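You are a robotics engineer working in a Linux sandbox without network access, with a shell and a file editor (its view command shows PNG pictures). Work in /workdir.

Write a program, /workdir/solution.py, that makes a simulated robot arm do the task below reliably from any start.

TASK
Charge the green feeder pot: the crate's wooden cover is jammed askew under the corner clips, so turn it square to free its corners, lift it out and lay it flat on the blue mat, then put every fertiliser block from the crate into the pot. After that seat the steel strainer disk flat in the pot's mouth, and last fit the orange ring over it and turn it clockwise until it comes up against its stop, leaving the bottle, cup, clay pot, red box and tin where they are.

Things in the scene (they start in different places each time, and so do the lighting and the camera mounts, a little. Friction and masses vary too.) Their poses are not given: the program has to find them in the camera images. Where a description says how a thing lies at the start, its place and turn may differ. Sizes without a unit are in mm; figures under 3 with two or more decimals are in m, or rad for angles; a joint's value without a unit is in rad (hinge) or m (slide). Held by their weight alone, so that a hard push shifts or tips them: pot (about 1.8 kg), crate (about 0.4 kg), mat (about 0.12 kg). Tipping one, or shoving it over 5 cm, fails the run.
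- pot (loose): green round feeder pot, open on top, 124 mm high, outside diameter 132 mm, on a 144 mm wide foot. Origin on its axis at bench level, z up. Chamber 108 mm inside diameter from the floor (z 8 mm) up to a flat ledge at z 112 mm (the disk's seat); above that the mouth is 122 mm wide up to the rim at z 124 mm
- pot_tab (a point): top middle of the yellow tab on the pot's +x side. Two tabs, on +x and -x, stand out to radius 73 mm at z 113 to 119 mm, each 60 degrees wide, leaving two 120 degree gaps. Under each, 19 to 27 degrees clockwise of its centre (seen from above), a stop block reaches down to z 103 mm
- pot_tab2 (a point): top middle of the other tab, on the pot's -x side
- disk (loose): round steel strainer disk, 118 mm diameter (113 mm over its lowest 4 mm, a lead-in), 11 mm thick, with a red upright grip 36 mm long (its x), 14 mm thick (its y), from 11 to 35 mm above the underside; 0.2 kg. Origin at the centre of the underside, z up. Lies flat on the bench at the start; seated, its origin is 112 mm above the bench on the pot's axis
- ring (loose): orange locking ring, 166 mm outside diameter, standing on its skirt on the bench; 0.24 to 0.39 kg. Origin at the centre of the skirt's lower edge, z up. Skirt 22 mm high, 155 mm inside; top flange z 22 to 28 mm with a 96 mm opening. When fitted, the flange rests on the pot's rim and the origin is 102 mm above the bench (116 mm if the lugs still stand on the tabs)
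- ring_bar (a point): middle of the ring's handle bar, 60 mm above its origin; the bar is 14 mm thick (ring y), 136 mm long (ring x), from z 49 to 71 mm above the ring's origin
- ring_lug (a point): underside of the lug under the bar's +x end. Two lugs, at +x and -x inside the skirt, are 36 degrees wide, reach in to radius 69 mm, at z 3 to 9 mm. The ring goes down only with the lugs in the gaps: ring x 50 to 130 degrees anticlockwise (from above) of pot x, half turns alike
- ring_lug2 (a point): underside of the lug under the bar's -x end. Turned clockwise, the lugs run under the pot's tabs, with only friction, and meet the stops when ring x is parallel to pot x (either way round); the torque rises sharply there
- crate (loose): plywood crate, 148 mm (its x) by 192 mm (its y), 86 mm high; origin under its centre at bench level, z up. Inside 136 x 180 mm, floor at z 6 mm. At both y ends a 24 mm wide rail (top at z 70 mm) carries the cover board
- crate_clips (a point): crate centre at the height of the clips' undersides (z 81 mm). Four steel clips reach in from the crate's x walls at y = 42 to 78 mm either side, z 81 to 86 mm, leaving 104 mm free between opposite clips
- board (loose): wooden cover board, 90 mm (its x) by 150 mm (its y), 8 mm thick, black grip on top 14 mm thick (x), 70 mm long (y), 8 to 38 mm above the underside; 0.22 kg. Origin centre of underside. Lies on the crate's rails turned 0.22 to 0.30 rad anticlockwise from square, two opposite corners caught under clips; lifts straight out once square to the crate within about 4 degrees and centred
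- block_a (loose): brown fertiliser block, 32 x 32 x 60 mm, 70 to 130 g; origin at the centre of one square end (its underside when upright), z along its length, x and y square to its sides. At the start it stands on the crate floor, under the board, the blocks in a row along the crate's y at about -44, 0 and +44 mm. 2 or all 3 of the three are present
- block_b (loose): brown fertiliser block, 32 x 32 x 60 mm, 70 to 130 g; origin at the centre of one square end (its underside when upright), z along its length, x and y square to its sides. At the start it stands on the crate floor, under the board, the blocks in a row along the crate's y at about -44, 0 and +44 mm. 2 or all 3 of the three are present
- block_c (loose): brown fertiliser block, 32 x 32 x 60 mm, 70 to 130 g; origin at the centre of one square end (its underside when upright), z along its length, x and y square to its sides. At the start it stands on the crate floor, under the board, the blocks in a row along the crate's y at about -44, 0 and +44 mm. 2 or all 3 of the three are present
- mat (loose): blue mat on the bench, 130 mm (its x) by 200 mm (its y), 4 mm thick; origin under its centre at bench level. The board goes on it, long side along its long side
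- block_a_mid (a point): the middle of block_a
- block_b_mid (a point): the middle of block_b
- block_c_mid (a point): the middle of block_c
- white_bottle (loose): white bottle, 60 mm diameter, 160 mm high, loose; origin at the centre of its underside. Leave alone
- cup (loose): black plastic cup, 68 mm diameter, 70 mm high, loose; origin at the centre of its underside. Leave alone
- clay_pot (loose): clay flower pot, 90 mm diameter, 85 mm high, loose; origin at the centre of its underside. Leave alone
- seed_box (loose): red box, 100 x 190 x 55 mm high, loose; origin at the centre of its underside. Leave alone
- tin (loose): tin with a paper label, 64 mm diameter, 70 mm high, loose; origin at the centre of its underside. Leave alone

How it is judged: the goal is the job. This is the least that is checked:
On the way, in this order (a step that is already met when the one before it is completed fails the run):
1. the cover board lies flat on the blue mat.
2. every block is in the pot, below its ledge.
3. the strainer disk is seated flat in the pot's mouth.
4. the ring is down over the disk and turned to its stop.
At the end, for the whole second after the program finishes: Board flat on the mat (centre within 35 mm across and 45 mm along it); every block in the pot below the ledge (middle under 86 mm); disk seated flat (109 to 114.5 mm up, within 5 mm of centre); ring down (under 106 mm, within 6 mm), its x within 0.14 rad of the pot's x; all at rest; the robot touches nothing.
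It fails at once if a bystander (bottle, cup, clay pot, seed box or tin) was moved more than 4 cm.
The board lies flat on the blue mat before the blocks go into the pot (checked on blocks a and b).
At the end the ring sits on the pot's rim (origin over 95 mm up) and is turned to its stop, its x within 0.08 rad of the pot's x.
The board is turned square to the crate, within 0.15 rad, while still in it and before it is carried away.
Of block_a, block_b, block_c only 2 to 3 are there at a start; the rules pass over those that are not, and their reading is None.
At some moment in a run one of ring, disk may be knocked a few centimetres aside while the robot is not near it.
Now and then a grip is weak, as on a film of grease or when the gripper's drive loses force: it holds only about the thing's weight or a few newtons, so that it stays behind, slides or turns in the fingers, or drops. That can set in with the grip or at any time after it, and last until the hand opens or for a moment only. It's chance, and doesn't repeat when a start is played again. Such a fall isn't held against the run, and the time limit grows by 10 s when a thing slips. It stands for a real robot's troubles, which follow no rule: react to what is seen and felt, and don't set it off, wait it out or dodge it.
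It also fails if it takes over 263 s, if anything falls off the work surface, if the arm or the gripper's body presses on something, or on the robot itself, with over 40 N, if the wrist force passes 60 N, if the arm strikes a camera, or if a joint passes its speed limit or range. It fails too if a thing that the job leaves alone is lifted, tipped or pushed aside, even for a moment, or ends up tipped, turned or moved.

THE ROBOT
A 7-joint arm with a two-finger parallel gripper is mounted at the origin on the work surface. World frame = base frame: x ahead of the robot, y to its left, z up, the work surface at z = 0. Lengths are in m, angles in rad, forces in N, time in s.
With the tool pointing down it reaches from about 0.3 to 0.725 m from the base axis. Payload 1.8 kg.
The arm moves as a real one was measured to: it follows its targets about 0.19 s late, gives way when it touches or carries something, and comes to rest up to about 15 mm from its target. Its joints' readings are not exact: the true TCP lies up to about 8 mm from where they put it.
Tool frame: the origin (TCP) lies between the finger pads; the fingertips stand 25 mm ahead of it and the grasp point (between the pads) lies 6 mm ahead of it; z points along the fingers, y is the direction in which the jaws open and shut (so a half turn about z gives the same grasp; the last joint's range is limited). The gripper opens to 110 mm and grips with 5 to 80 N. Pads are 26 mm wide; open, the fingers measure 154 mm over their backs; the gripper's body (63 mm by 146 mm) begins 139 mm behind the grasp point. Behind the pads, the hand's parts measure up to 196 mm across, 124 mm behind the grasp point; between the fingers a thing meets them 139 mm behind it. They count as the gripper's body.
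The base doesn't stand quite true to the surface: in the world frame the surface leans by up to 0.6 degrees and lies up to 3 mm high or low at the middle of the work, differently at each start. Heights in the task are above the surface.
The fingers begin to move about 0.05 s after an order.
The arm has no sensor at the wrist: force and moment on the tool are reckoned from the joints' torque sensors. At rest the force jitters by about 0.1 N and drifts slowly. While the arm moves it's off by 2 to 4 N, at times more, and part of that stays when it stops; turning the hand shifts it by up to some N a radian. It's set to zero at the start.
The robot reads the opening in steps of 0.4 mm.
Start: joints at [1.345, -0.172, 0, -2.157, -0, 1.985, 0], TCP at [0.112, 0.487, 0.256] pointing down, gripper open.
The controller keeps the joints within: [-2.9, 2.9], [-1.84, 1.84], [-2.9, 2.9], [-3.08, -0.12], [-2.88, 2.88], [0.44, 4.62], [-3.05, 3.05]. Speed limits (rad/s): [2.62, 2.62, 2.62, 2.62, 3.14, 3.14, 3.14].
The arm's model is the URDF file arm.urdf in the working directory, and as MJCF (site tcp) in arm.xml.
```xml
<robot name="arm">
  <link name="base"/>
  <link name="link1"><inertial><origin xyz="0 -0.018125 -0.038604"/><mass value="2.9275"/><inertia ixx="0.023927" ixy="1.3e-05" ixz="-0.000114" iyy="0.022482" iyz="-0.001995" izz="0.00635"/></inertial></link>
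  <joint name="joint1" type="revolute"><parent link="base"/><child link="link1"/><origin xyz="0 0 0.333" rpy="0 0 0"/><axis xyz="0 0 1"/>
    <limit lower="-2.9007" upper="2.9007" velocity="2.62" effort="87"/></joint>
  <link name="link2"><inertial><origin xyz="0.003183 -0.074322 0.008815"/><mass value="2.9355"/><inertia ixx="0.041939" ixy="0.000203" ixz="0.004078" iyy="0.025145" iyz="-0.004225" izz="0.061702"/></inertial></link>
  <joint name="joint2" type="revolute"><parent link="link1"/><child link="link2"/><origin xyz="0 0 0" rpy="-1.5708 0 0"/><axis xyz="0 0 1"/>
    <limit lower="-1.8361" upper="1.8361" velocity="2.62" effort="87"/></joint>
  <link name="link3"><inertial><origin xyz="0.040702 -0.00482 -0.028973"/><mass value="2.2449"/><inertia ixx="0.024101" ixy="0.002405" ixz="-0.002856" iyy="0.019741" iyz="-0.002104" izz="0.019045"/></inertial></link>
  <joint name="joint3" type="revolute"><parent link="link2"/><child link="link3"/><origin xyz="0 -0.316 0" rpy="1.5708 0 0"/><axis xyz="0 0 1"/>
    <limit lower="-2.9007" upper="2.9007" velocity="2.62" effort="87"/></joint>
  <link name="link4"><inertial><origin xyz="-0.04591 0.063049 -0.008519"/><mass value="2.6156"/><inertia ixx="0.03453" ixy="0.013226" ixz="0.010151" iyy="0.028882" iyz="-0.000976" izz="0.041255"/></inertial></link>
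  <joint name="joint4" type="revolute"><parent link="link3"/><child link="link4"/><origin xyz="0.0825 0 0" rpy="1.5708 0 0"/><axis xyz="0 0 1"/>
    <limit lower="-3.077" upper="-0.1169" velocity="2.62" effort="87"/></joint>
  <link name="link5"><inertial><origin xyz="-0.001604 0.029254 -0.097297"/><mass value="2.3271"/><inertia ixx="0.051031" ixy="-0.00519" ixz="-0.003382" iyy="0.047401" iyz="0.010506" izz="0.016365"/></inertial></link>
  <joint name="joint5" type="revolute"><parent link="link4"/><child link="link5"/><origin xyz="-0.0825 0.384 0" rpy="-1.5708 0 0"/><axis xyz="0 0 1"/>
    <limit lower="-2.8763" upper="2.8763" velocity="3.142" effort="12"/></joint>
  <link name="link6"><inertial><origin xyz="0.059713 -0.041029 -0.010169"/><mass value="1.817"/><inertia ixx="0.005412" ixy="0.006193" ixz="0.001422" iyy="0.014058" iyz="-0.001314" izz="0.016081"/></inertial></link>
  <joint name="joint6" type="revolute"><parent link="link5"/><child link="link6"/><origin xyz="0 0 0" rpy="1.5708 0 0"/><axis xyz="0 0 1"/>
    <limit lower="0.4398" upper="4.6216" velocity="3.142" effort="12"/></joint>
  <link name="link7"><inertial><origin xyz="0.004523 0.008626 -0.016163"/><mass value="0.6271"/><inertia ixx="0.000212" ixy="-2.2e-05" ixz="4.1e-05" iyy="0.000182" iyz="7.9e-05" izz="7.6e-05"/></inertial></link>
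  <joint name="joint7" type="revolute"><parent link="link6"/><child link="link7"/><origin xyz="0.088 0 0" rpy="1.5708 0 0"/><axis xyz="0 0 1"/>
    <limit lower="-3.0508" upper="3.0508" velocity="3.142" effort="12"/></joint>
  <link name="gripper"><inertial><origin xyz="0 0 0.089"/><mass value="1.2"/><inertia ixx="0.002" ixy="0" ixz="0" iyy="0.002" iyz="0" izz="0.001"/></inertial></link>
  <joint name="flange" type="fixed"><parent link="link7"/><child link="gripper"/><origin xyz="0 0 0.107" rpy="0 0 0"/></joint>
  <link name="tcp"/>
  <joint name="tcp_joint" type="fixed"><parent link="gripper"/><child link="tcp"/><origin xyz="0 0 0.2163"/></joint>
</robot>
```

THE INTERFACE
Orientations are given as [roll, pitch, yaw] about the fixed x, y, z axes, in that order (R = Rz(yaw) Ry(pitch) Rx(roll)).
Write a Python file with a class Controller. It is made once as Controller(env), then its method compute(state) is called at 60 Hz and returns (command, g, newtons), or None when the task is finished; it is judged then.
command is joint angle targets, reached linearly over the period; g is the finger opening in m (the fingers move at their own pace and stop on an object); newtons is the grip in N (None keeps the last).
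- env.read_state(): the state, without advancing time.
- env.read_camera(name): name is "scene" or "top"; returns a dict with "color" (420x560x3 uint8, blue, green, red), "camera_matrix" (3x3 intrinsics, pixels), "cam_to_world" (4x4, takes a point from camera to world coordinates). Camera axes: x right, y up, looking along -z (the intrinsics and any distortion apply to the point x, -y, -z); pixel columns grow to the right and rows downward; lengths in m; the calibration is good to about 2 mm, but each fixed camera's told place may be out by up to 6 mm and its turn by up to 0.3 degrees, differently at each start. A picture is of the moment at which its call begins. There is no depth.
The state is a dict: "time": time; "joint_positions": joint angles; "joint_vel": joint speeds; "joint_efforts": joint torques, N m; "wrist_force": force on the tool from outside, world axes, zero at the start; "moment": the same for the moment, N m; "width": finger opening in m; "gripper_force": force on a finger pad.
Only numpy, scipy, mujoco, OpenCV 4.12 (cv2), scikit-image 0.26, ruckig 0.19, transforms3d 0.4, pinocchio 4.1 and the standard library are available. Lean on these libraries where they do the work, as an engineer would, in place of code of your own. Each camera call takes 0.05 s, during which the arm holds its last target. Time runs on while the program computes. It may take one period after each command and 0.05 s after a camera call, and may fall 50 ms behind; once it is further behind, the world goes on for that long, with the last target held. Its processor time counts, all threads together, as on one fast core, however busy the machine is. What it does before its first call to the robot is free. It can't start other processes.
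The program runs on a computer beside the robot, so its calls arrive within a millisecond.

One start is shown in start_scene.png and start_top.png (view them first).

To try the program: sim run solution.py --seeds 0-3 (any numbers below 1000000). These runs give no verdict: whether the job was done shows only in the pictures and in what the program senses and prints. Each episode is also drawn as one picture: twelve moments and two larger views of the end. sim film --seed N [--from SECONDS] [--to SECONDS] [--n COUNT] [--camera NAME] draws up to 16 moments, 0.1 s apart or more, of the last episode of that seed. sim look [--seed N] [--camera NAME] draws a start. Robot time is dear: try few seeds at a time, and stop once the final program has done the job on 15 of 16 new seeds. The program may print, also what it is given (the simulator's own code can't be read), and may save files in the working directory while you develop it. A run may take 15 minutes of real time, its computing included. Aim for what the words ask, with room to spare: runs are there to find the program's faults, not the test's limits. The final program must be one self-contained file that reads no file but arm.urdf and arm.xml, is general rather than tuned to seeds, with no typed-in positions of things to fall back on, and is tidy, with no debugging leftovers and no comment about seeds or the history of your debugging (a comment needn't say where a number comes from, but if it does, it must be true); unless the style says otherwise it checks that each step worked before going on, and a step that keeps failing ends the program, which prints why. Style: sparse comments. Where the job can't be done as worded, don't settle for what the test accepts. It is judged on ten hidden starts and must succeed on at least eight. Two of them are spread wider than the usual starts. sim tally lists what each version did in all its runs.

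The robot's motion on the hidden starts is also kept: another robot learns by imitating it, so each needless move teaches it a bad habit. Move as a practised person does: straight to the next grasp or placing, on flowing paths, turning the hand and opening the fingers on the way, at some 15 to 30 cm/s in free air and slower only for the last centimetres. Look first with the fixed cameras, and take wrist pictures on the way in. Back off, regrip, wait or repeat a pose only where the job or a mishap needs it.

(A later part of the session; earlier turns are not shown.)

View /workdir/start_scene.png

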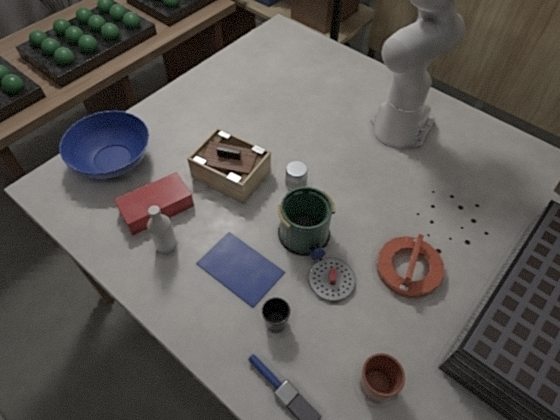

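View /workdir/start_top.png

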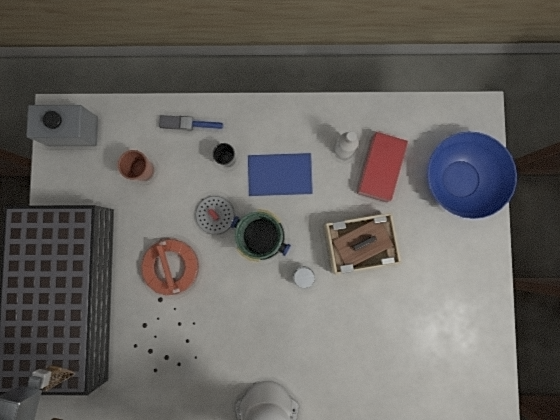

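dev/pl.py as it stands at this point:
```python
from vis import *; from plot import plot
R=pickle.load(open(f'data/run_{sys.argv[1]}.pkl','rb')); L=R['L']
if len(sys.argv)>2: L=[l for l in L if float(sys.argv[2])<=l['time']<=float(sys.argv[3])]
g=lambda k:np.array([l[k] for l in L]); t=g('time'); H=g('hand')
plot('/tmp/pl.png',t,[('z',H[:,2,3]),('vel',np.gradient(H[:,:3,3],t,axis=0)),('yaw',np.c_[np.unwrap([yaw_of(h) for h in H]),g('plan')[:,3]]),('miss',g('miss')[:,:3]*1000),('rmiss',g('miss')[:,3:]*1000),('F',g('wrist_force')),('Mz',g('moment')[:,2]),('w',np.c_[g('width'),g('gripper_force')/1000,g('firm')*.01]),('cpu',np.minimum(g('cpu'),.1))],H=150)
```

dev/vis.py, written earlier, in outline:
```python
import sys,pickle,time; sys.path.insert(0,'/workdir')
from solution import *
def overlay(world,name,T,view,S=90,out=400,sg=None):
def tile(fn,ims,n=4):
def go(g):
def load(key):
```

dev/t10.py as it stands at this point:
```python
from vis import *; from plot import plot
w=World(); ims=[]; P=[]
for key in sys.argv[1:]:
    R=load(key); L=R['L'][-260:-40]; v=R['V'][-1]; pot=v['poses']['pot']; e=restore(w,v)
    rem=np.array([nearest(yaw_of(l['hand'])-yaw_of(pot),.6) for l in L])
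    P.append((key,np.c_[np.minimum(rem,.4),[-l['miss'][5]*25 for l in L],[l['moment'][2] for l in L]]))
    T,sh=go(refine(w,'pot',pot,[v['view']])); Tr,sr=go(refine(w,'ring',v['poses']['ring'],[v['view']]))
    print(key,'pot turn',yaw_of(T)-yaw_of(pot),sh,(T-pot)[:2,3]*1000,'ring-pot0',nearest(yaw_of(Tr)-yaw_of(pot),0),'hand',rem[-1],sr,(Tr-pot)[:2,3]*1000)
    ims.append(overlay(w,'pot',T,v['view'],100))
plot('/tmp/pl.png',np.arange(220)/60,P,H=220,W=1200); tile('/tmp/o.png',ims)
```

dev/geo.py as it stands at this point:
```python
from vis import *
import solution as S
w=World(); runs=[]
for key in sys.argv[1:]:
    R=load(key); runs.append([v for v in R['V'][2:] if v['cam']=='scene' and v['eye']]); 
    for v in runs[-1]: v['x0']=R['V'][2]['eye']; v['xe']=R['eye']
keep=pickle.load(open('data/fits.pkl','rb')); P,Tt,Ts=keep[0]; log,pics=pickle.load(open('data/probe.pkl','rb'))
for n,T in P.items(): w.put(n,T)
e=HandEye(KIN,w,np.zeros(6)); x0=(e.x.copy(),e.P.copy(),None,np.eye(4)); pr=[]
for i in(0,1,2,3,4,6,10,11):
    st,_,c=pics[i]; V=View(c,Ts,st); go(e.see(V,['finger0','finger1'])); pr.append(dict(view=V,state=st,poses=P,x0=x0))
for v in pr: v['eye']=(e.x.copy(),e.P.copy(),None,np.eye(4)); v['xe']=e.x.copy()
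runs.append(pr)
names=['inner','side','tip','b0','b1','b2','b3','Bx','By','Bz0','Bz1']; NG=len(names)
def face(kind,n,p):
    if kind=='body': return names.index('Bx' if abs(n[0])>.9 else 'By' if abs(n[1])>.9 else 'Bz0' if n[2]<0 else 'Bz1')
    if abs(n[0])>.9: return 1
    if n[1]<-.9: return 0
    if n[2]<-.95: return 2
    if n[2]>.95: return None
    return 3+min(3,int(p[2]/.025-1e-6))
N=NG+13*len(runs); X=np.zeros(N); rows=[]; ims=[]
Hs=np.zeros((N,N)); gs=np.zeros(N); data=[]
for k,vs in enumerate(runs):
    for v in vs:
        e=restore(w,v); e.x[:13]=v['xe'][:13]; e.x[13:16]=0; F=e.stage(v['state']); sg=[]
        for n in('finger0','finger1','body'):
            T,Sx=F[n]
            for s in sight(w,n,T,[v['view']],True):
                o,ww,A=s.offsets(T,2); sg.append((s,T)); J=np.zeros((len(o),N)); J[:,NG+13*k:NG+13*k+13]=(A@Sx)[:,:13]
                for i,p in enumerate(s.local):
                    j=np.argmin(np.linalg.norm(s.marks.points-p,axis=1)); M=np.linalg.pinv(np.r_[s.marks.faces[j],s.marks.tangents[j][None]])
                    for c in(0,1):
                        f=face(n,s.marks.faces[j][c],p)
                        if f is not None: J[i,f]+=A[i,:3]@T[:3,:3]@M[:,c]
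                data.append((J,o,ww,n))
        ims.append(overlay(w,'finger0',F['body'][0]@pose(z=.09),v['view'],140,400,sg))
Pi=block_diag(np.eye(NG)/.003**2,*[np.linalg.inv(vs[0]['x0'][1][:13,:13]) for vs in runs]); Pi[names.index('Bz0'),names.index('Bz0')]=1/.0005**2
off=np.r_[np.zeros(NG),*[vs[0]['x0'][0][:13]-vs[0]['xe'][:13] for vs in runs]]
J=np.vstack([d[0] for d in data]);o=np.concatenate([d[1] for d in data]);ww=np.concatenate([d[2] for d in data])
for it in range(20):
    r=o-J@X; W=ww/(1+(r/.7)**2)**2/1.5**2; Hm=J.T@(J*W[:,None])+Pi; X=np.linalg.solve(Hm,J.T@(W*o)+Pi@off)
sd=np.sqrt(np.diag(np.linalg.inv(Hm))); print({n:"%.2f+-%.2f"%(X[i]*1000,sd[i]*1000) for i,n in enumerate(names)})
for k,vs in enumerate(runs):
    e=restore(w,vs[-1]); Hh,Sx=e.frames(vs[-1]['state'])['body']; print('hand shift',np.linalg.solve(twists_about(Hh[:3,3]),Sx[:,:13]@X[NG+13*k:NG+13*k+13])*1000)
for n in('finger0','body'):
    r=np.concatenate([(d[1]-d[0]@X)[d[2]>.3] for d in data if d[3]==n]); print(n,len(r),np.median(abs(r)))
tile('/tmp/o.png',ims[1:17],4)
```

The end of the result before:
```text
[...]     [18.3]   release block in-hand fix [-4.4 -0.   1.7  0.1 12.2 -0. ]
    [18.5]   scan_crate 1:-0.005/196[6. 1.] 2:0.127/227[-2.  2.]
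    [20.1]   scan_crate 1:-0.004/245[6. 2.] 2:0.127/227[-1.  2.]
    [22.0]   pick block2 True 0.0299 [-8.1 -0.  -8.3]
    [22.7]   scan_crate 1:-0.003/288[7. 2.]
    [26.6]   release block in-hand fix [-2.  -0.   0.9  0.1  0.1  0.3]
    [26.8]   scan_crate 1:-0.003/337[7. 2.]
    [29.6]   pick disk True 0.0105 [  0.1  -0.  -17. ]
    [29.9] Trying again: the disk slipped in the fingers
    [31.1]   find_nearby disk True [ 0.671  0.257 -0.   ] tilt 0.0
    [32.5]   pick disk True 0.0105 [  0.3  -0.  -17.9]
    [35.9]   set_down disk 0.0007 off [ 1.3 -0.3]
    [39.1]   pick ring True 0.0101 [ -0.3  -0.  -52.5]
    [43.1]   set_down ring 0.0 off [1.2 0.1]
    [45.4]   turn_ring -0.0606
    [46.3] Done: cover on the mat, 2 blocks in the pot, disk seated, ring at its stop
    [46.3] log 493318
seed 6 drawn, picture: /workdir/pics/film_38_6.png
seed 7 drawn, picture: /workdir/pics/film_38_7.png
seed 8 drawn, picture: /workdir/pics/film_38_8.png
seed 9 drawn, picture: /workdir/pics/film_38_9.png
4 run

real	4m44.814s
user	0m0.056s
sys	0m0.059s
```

```bash
cd /workdir; python dev/pl.py 474578 33 62; cat > dev/t12.py <<'E'
from vis import *
w=World(); ims=[]
for key in sys.argv[1:]:
  R=load(key)
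  for v in R['V']:
    if v['eye'] and v['eye'][2] and v['eye'][2].startswith('block') and v['cam']=='scene':
        e=restore(w,v); n=e.held; V=v['view']
        if apart(e.frames(V.state)[n][0],v['poses']['crate'])<.03: continue
        go(e.see(V,['finger0','finger1','body'])); T=e.stage(V.state)[n][0]; sg=sight(w,n,T,[V],True); sh=normal_equations(sg,T,2)[2]
        im=overlay(w,n,T,V,50,400); cv2.putText(im,f"{key} {V.state['time']:.1f} n{count_marks(sg)} {sh:.2f}",(3,14),0,.5,(0,0,255)); ims.append(im)
tile('/tmp/o.png',ims[:16])
E
python dev/t12.py 474578 493318 449272 474609; sim film --seed 8 --from 26 --to 44 --n 16 --camera top
```

View /tmp/pl.png

View /tmp/o.png

```text
picture: /workdir/pics/part_0_8.png
```

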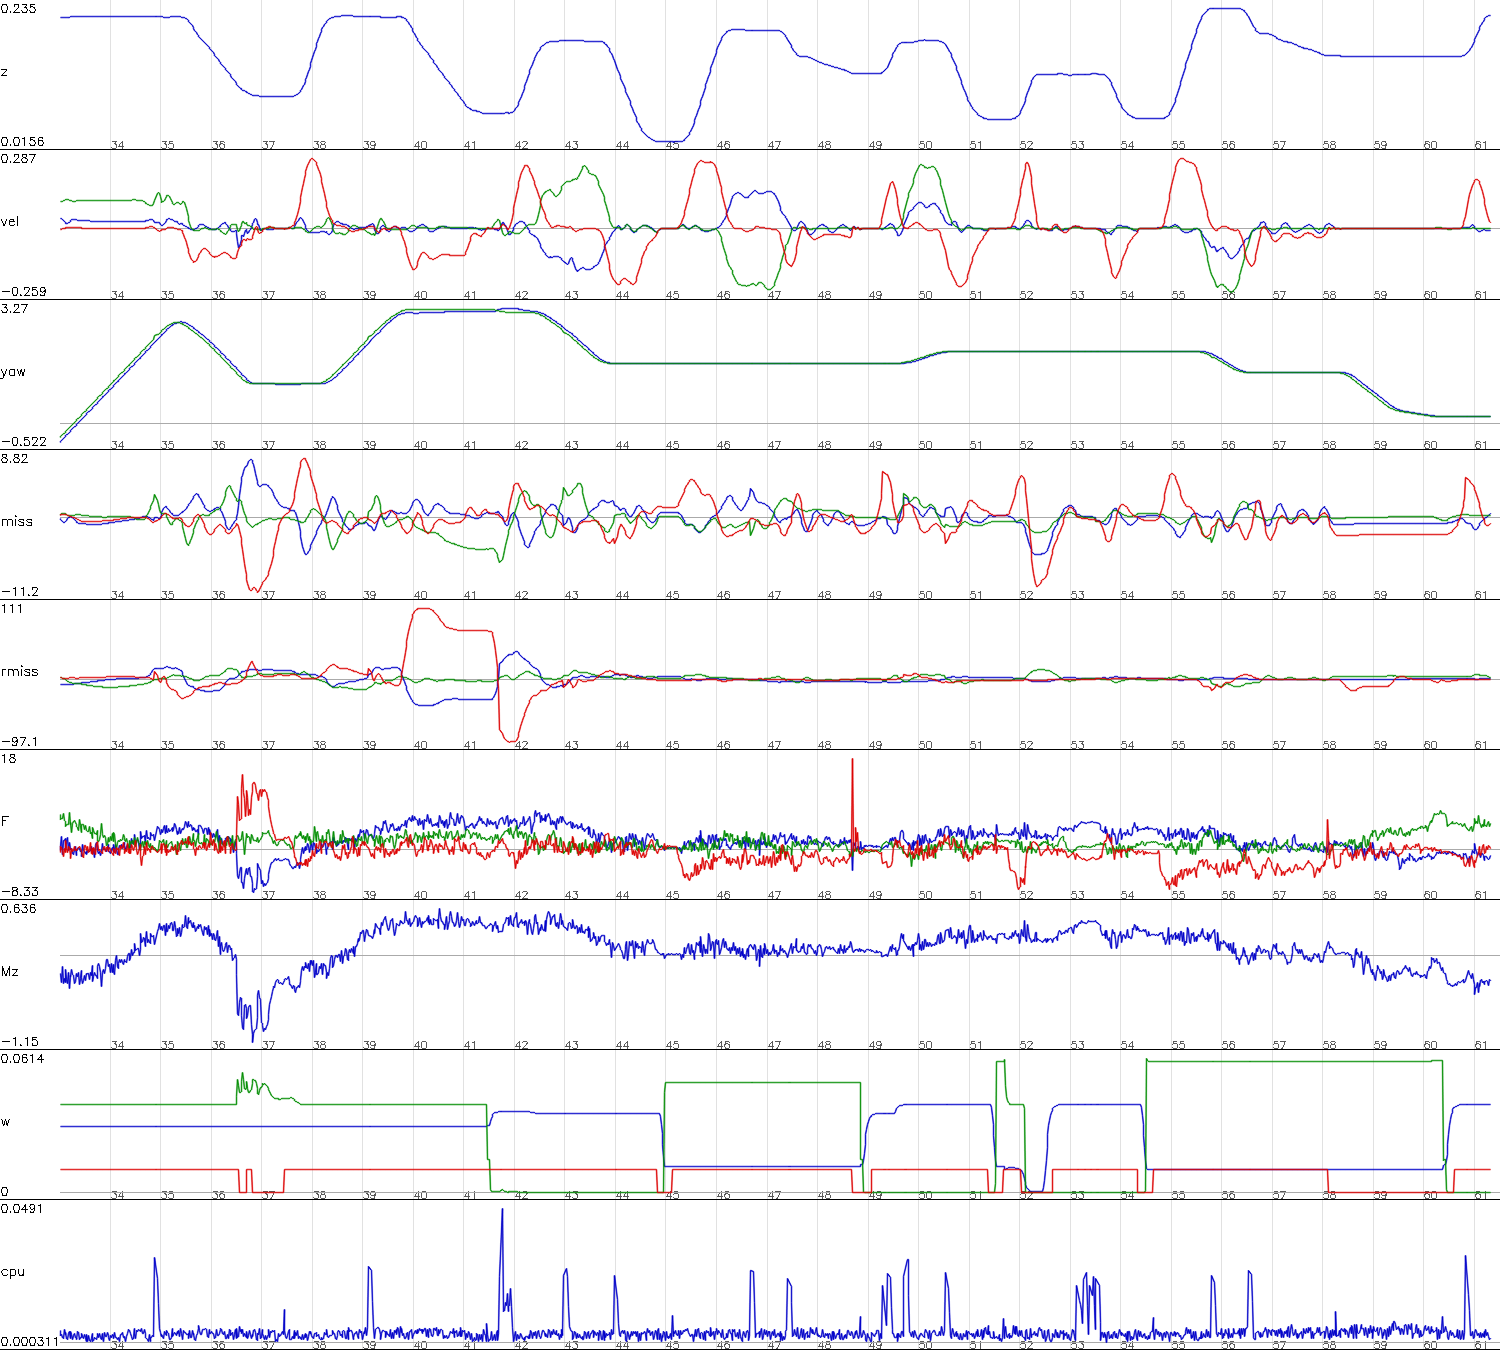

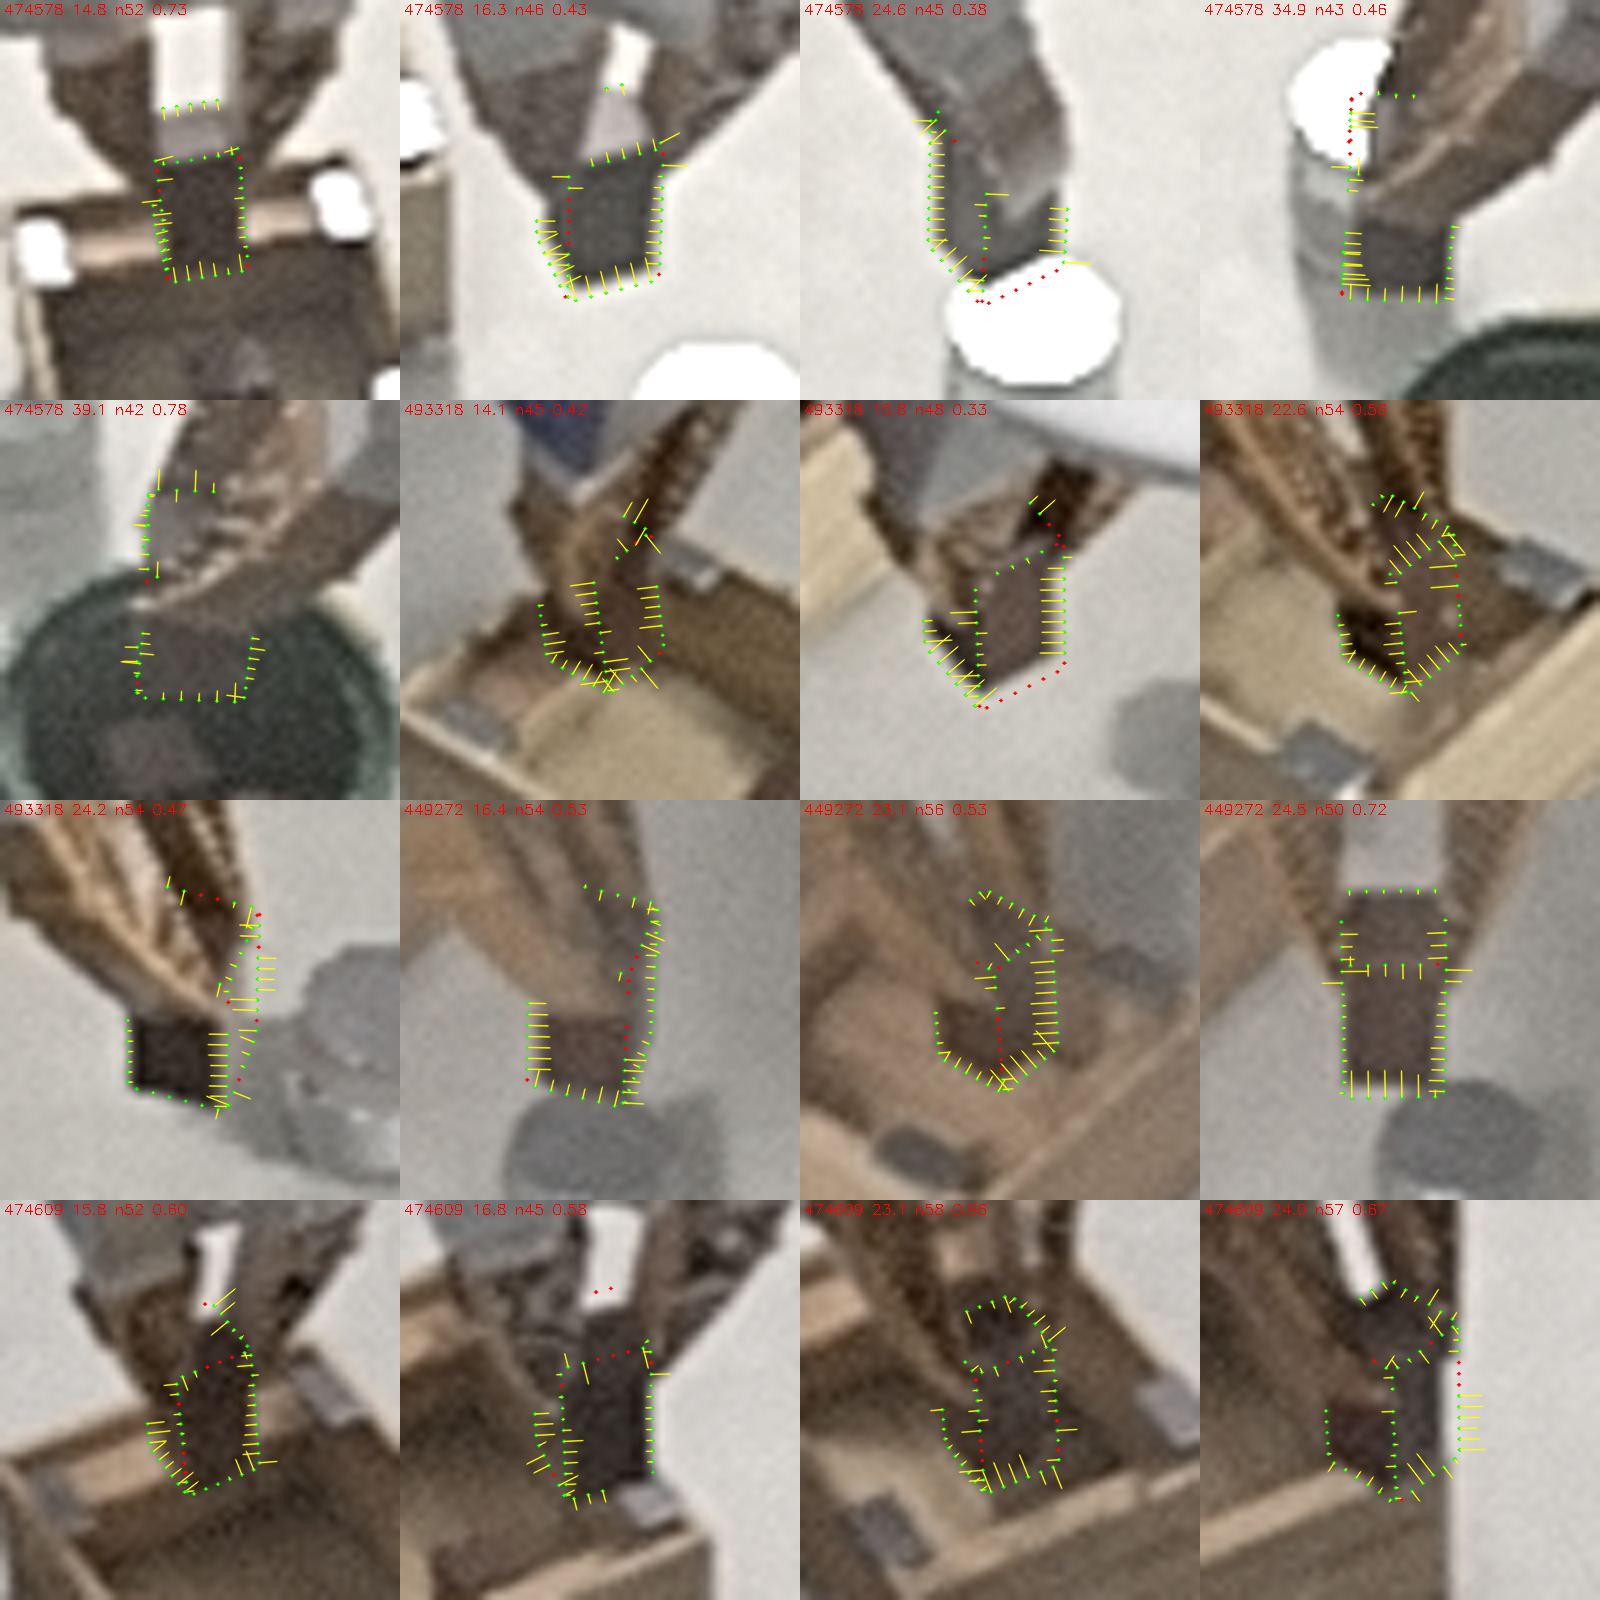

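```bash
cd /workdir; python - <<'E'
t=open('dev/geo.py').read()
t=t[:t.index("keep=pickle.load")]+t[t.index("names=['inner'"):]
t=t.replace("'Bz1'];","'Bz1','lat','roll','side_b','end_b'];").replace("                for i,p in enumerate(s.local):\n","                lat=-(A@Sx[:,6:13]@v['state']['joint_vel']); J[:,names.index('lat')]=lat; J[:,names.index('roll')]=lat*(s.pixels(T)[0][:,1]/420-.5)\n                for i,p in enumerate(s.local):\n")
t=t.replace("for n in('finger0','finger1','body'):","for n in('finger0','finger1','body'):").replace("Pi[names.index('Bz0')","Pi[11,11]=Pi[12,12]=1/.03**2; Pi[names.index('Bz0')")
open('dev/geo.py','w').write(t)
E
python dev/geo.py 474578 493318 449272 474609 484414 494268 474283; python dev/pl.py 449272 30.5 42
```

View /tmp/pl.png

```text
{'inner': '-0.15+-0.07', 'side': '-0.23+-0.07', 'tip': '-1.29+-0.42', 'b0': '-0.30+-0.17', 'b1': '0.14+-0.17', 'b2': '0.04+-0.15', 'b3': '0.25+-0.20', 'Bx': '-0.46+-0.06', 'By': '-0.11+-0.08', 'Bz0': '-1.73+-0.26', 'Bz1': '0.71+-0.25', 'lat': '1.37+-0.33', 'roll': '0.80+-2.09', 'side_b': '0.00+-3.00', 'end_b': '0.00+-3.00'}
hand shift [ 1.157  0.686  0.515 -1.817  0.982  2.335]
hand shift [1.365 0.793 0.696 0.567 0.327 0.241]
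hand shift [ 0.518  0.53   0.238 -0.386  3.479 -0.852]
hand shift [ 1.073  0.864  0.189 -0.952  0.137  0.105]
hand shift [ 1.145  0.669  0.34   0.232 -1.293 -1.629]
hand shift [ 0.282  0.269 -0.278 -1.048  2.463 -0.388]
hand shift [ 0.936  0.631  0.019 -0.192  0.676 -0.447]
finger0 9457 0.33895503412393413
body 11154 0.3280914017694312
```

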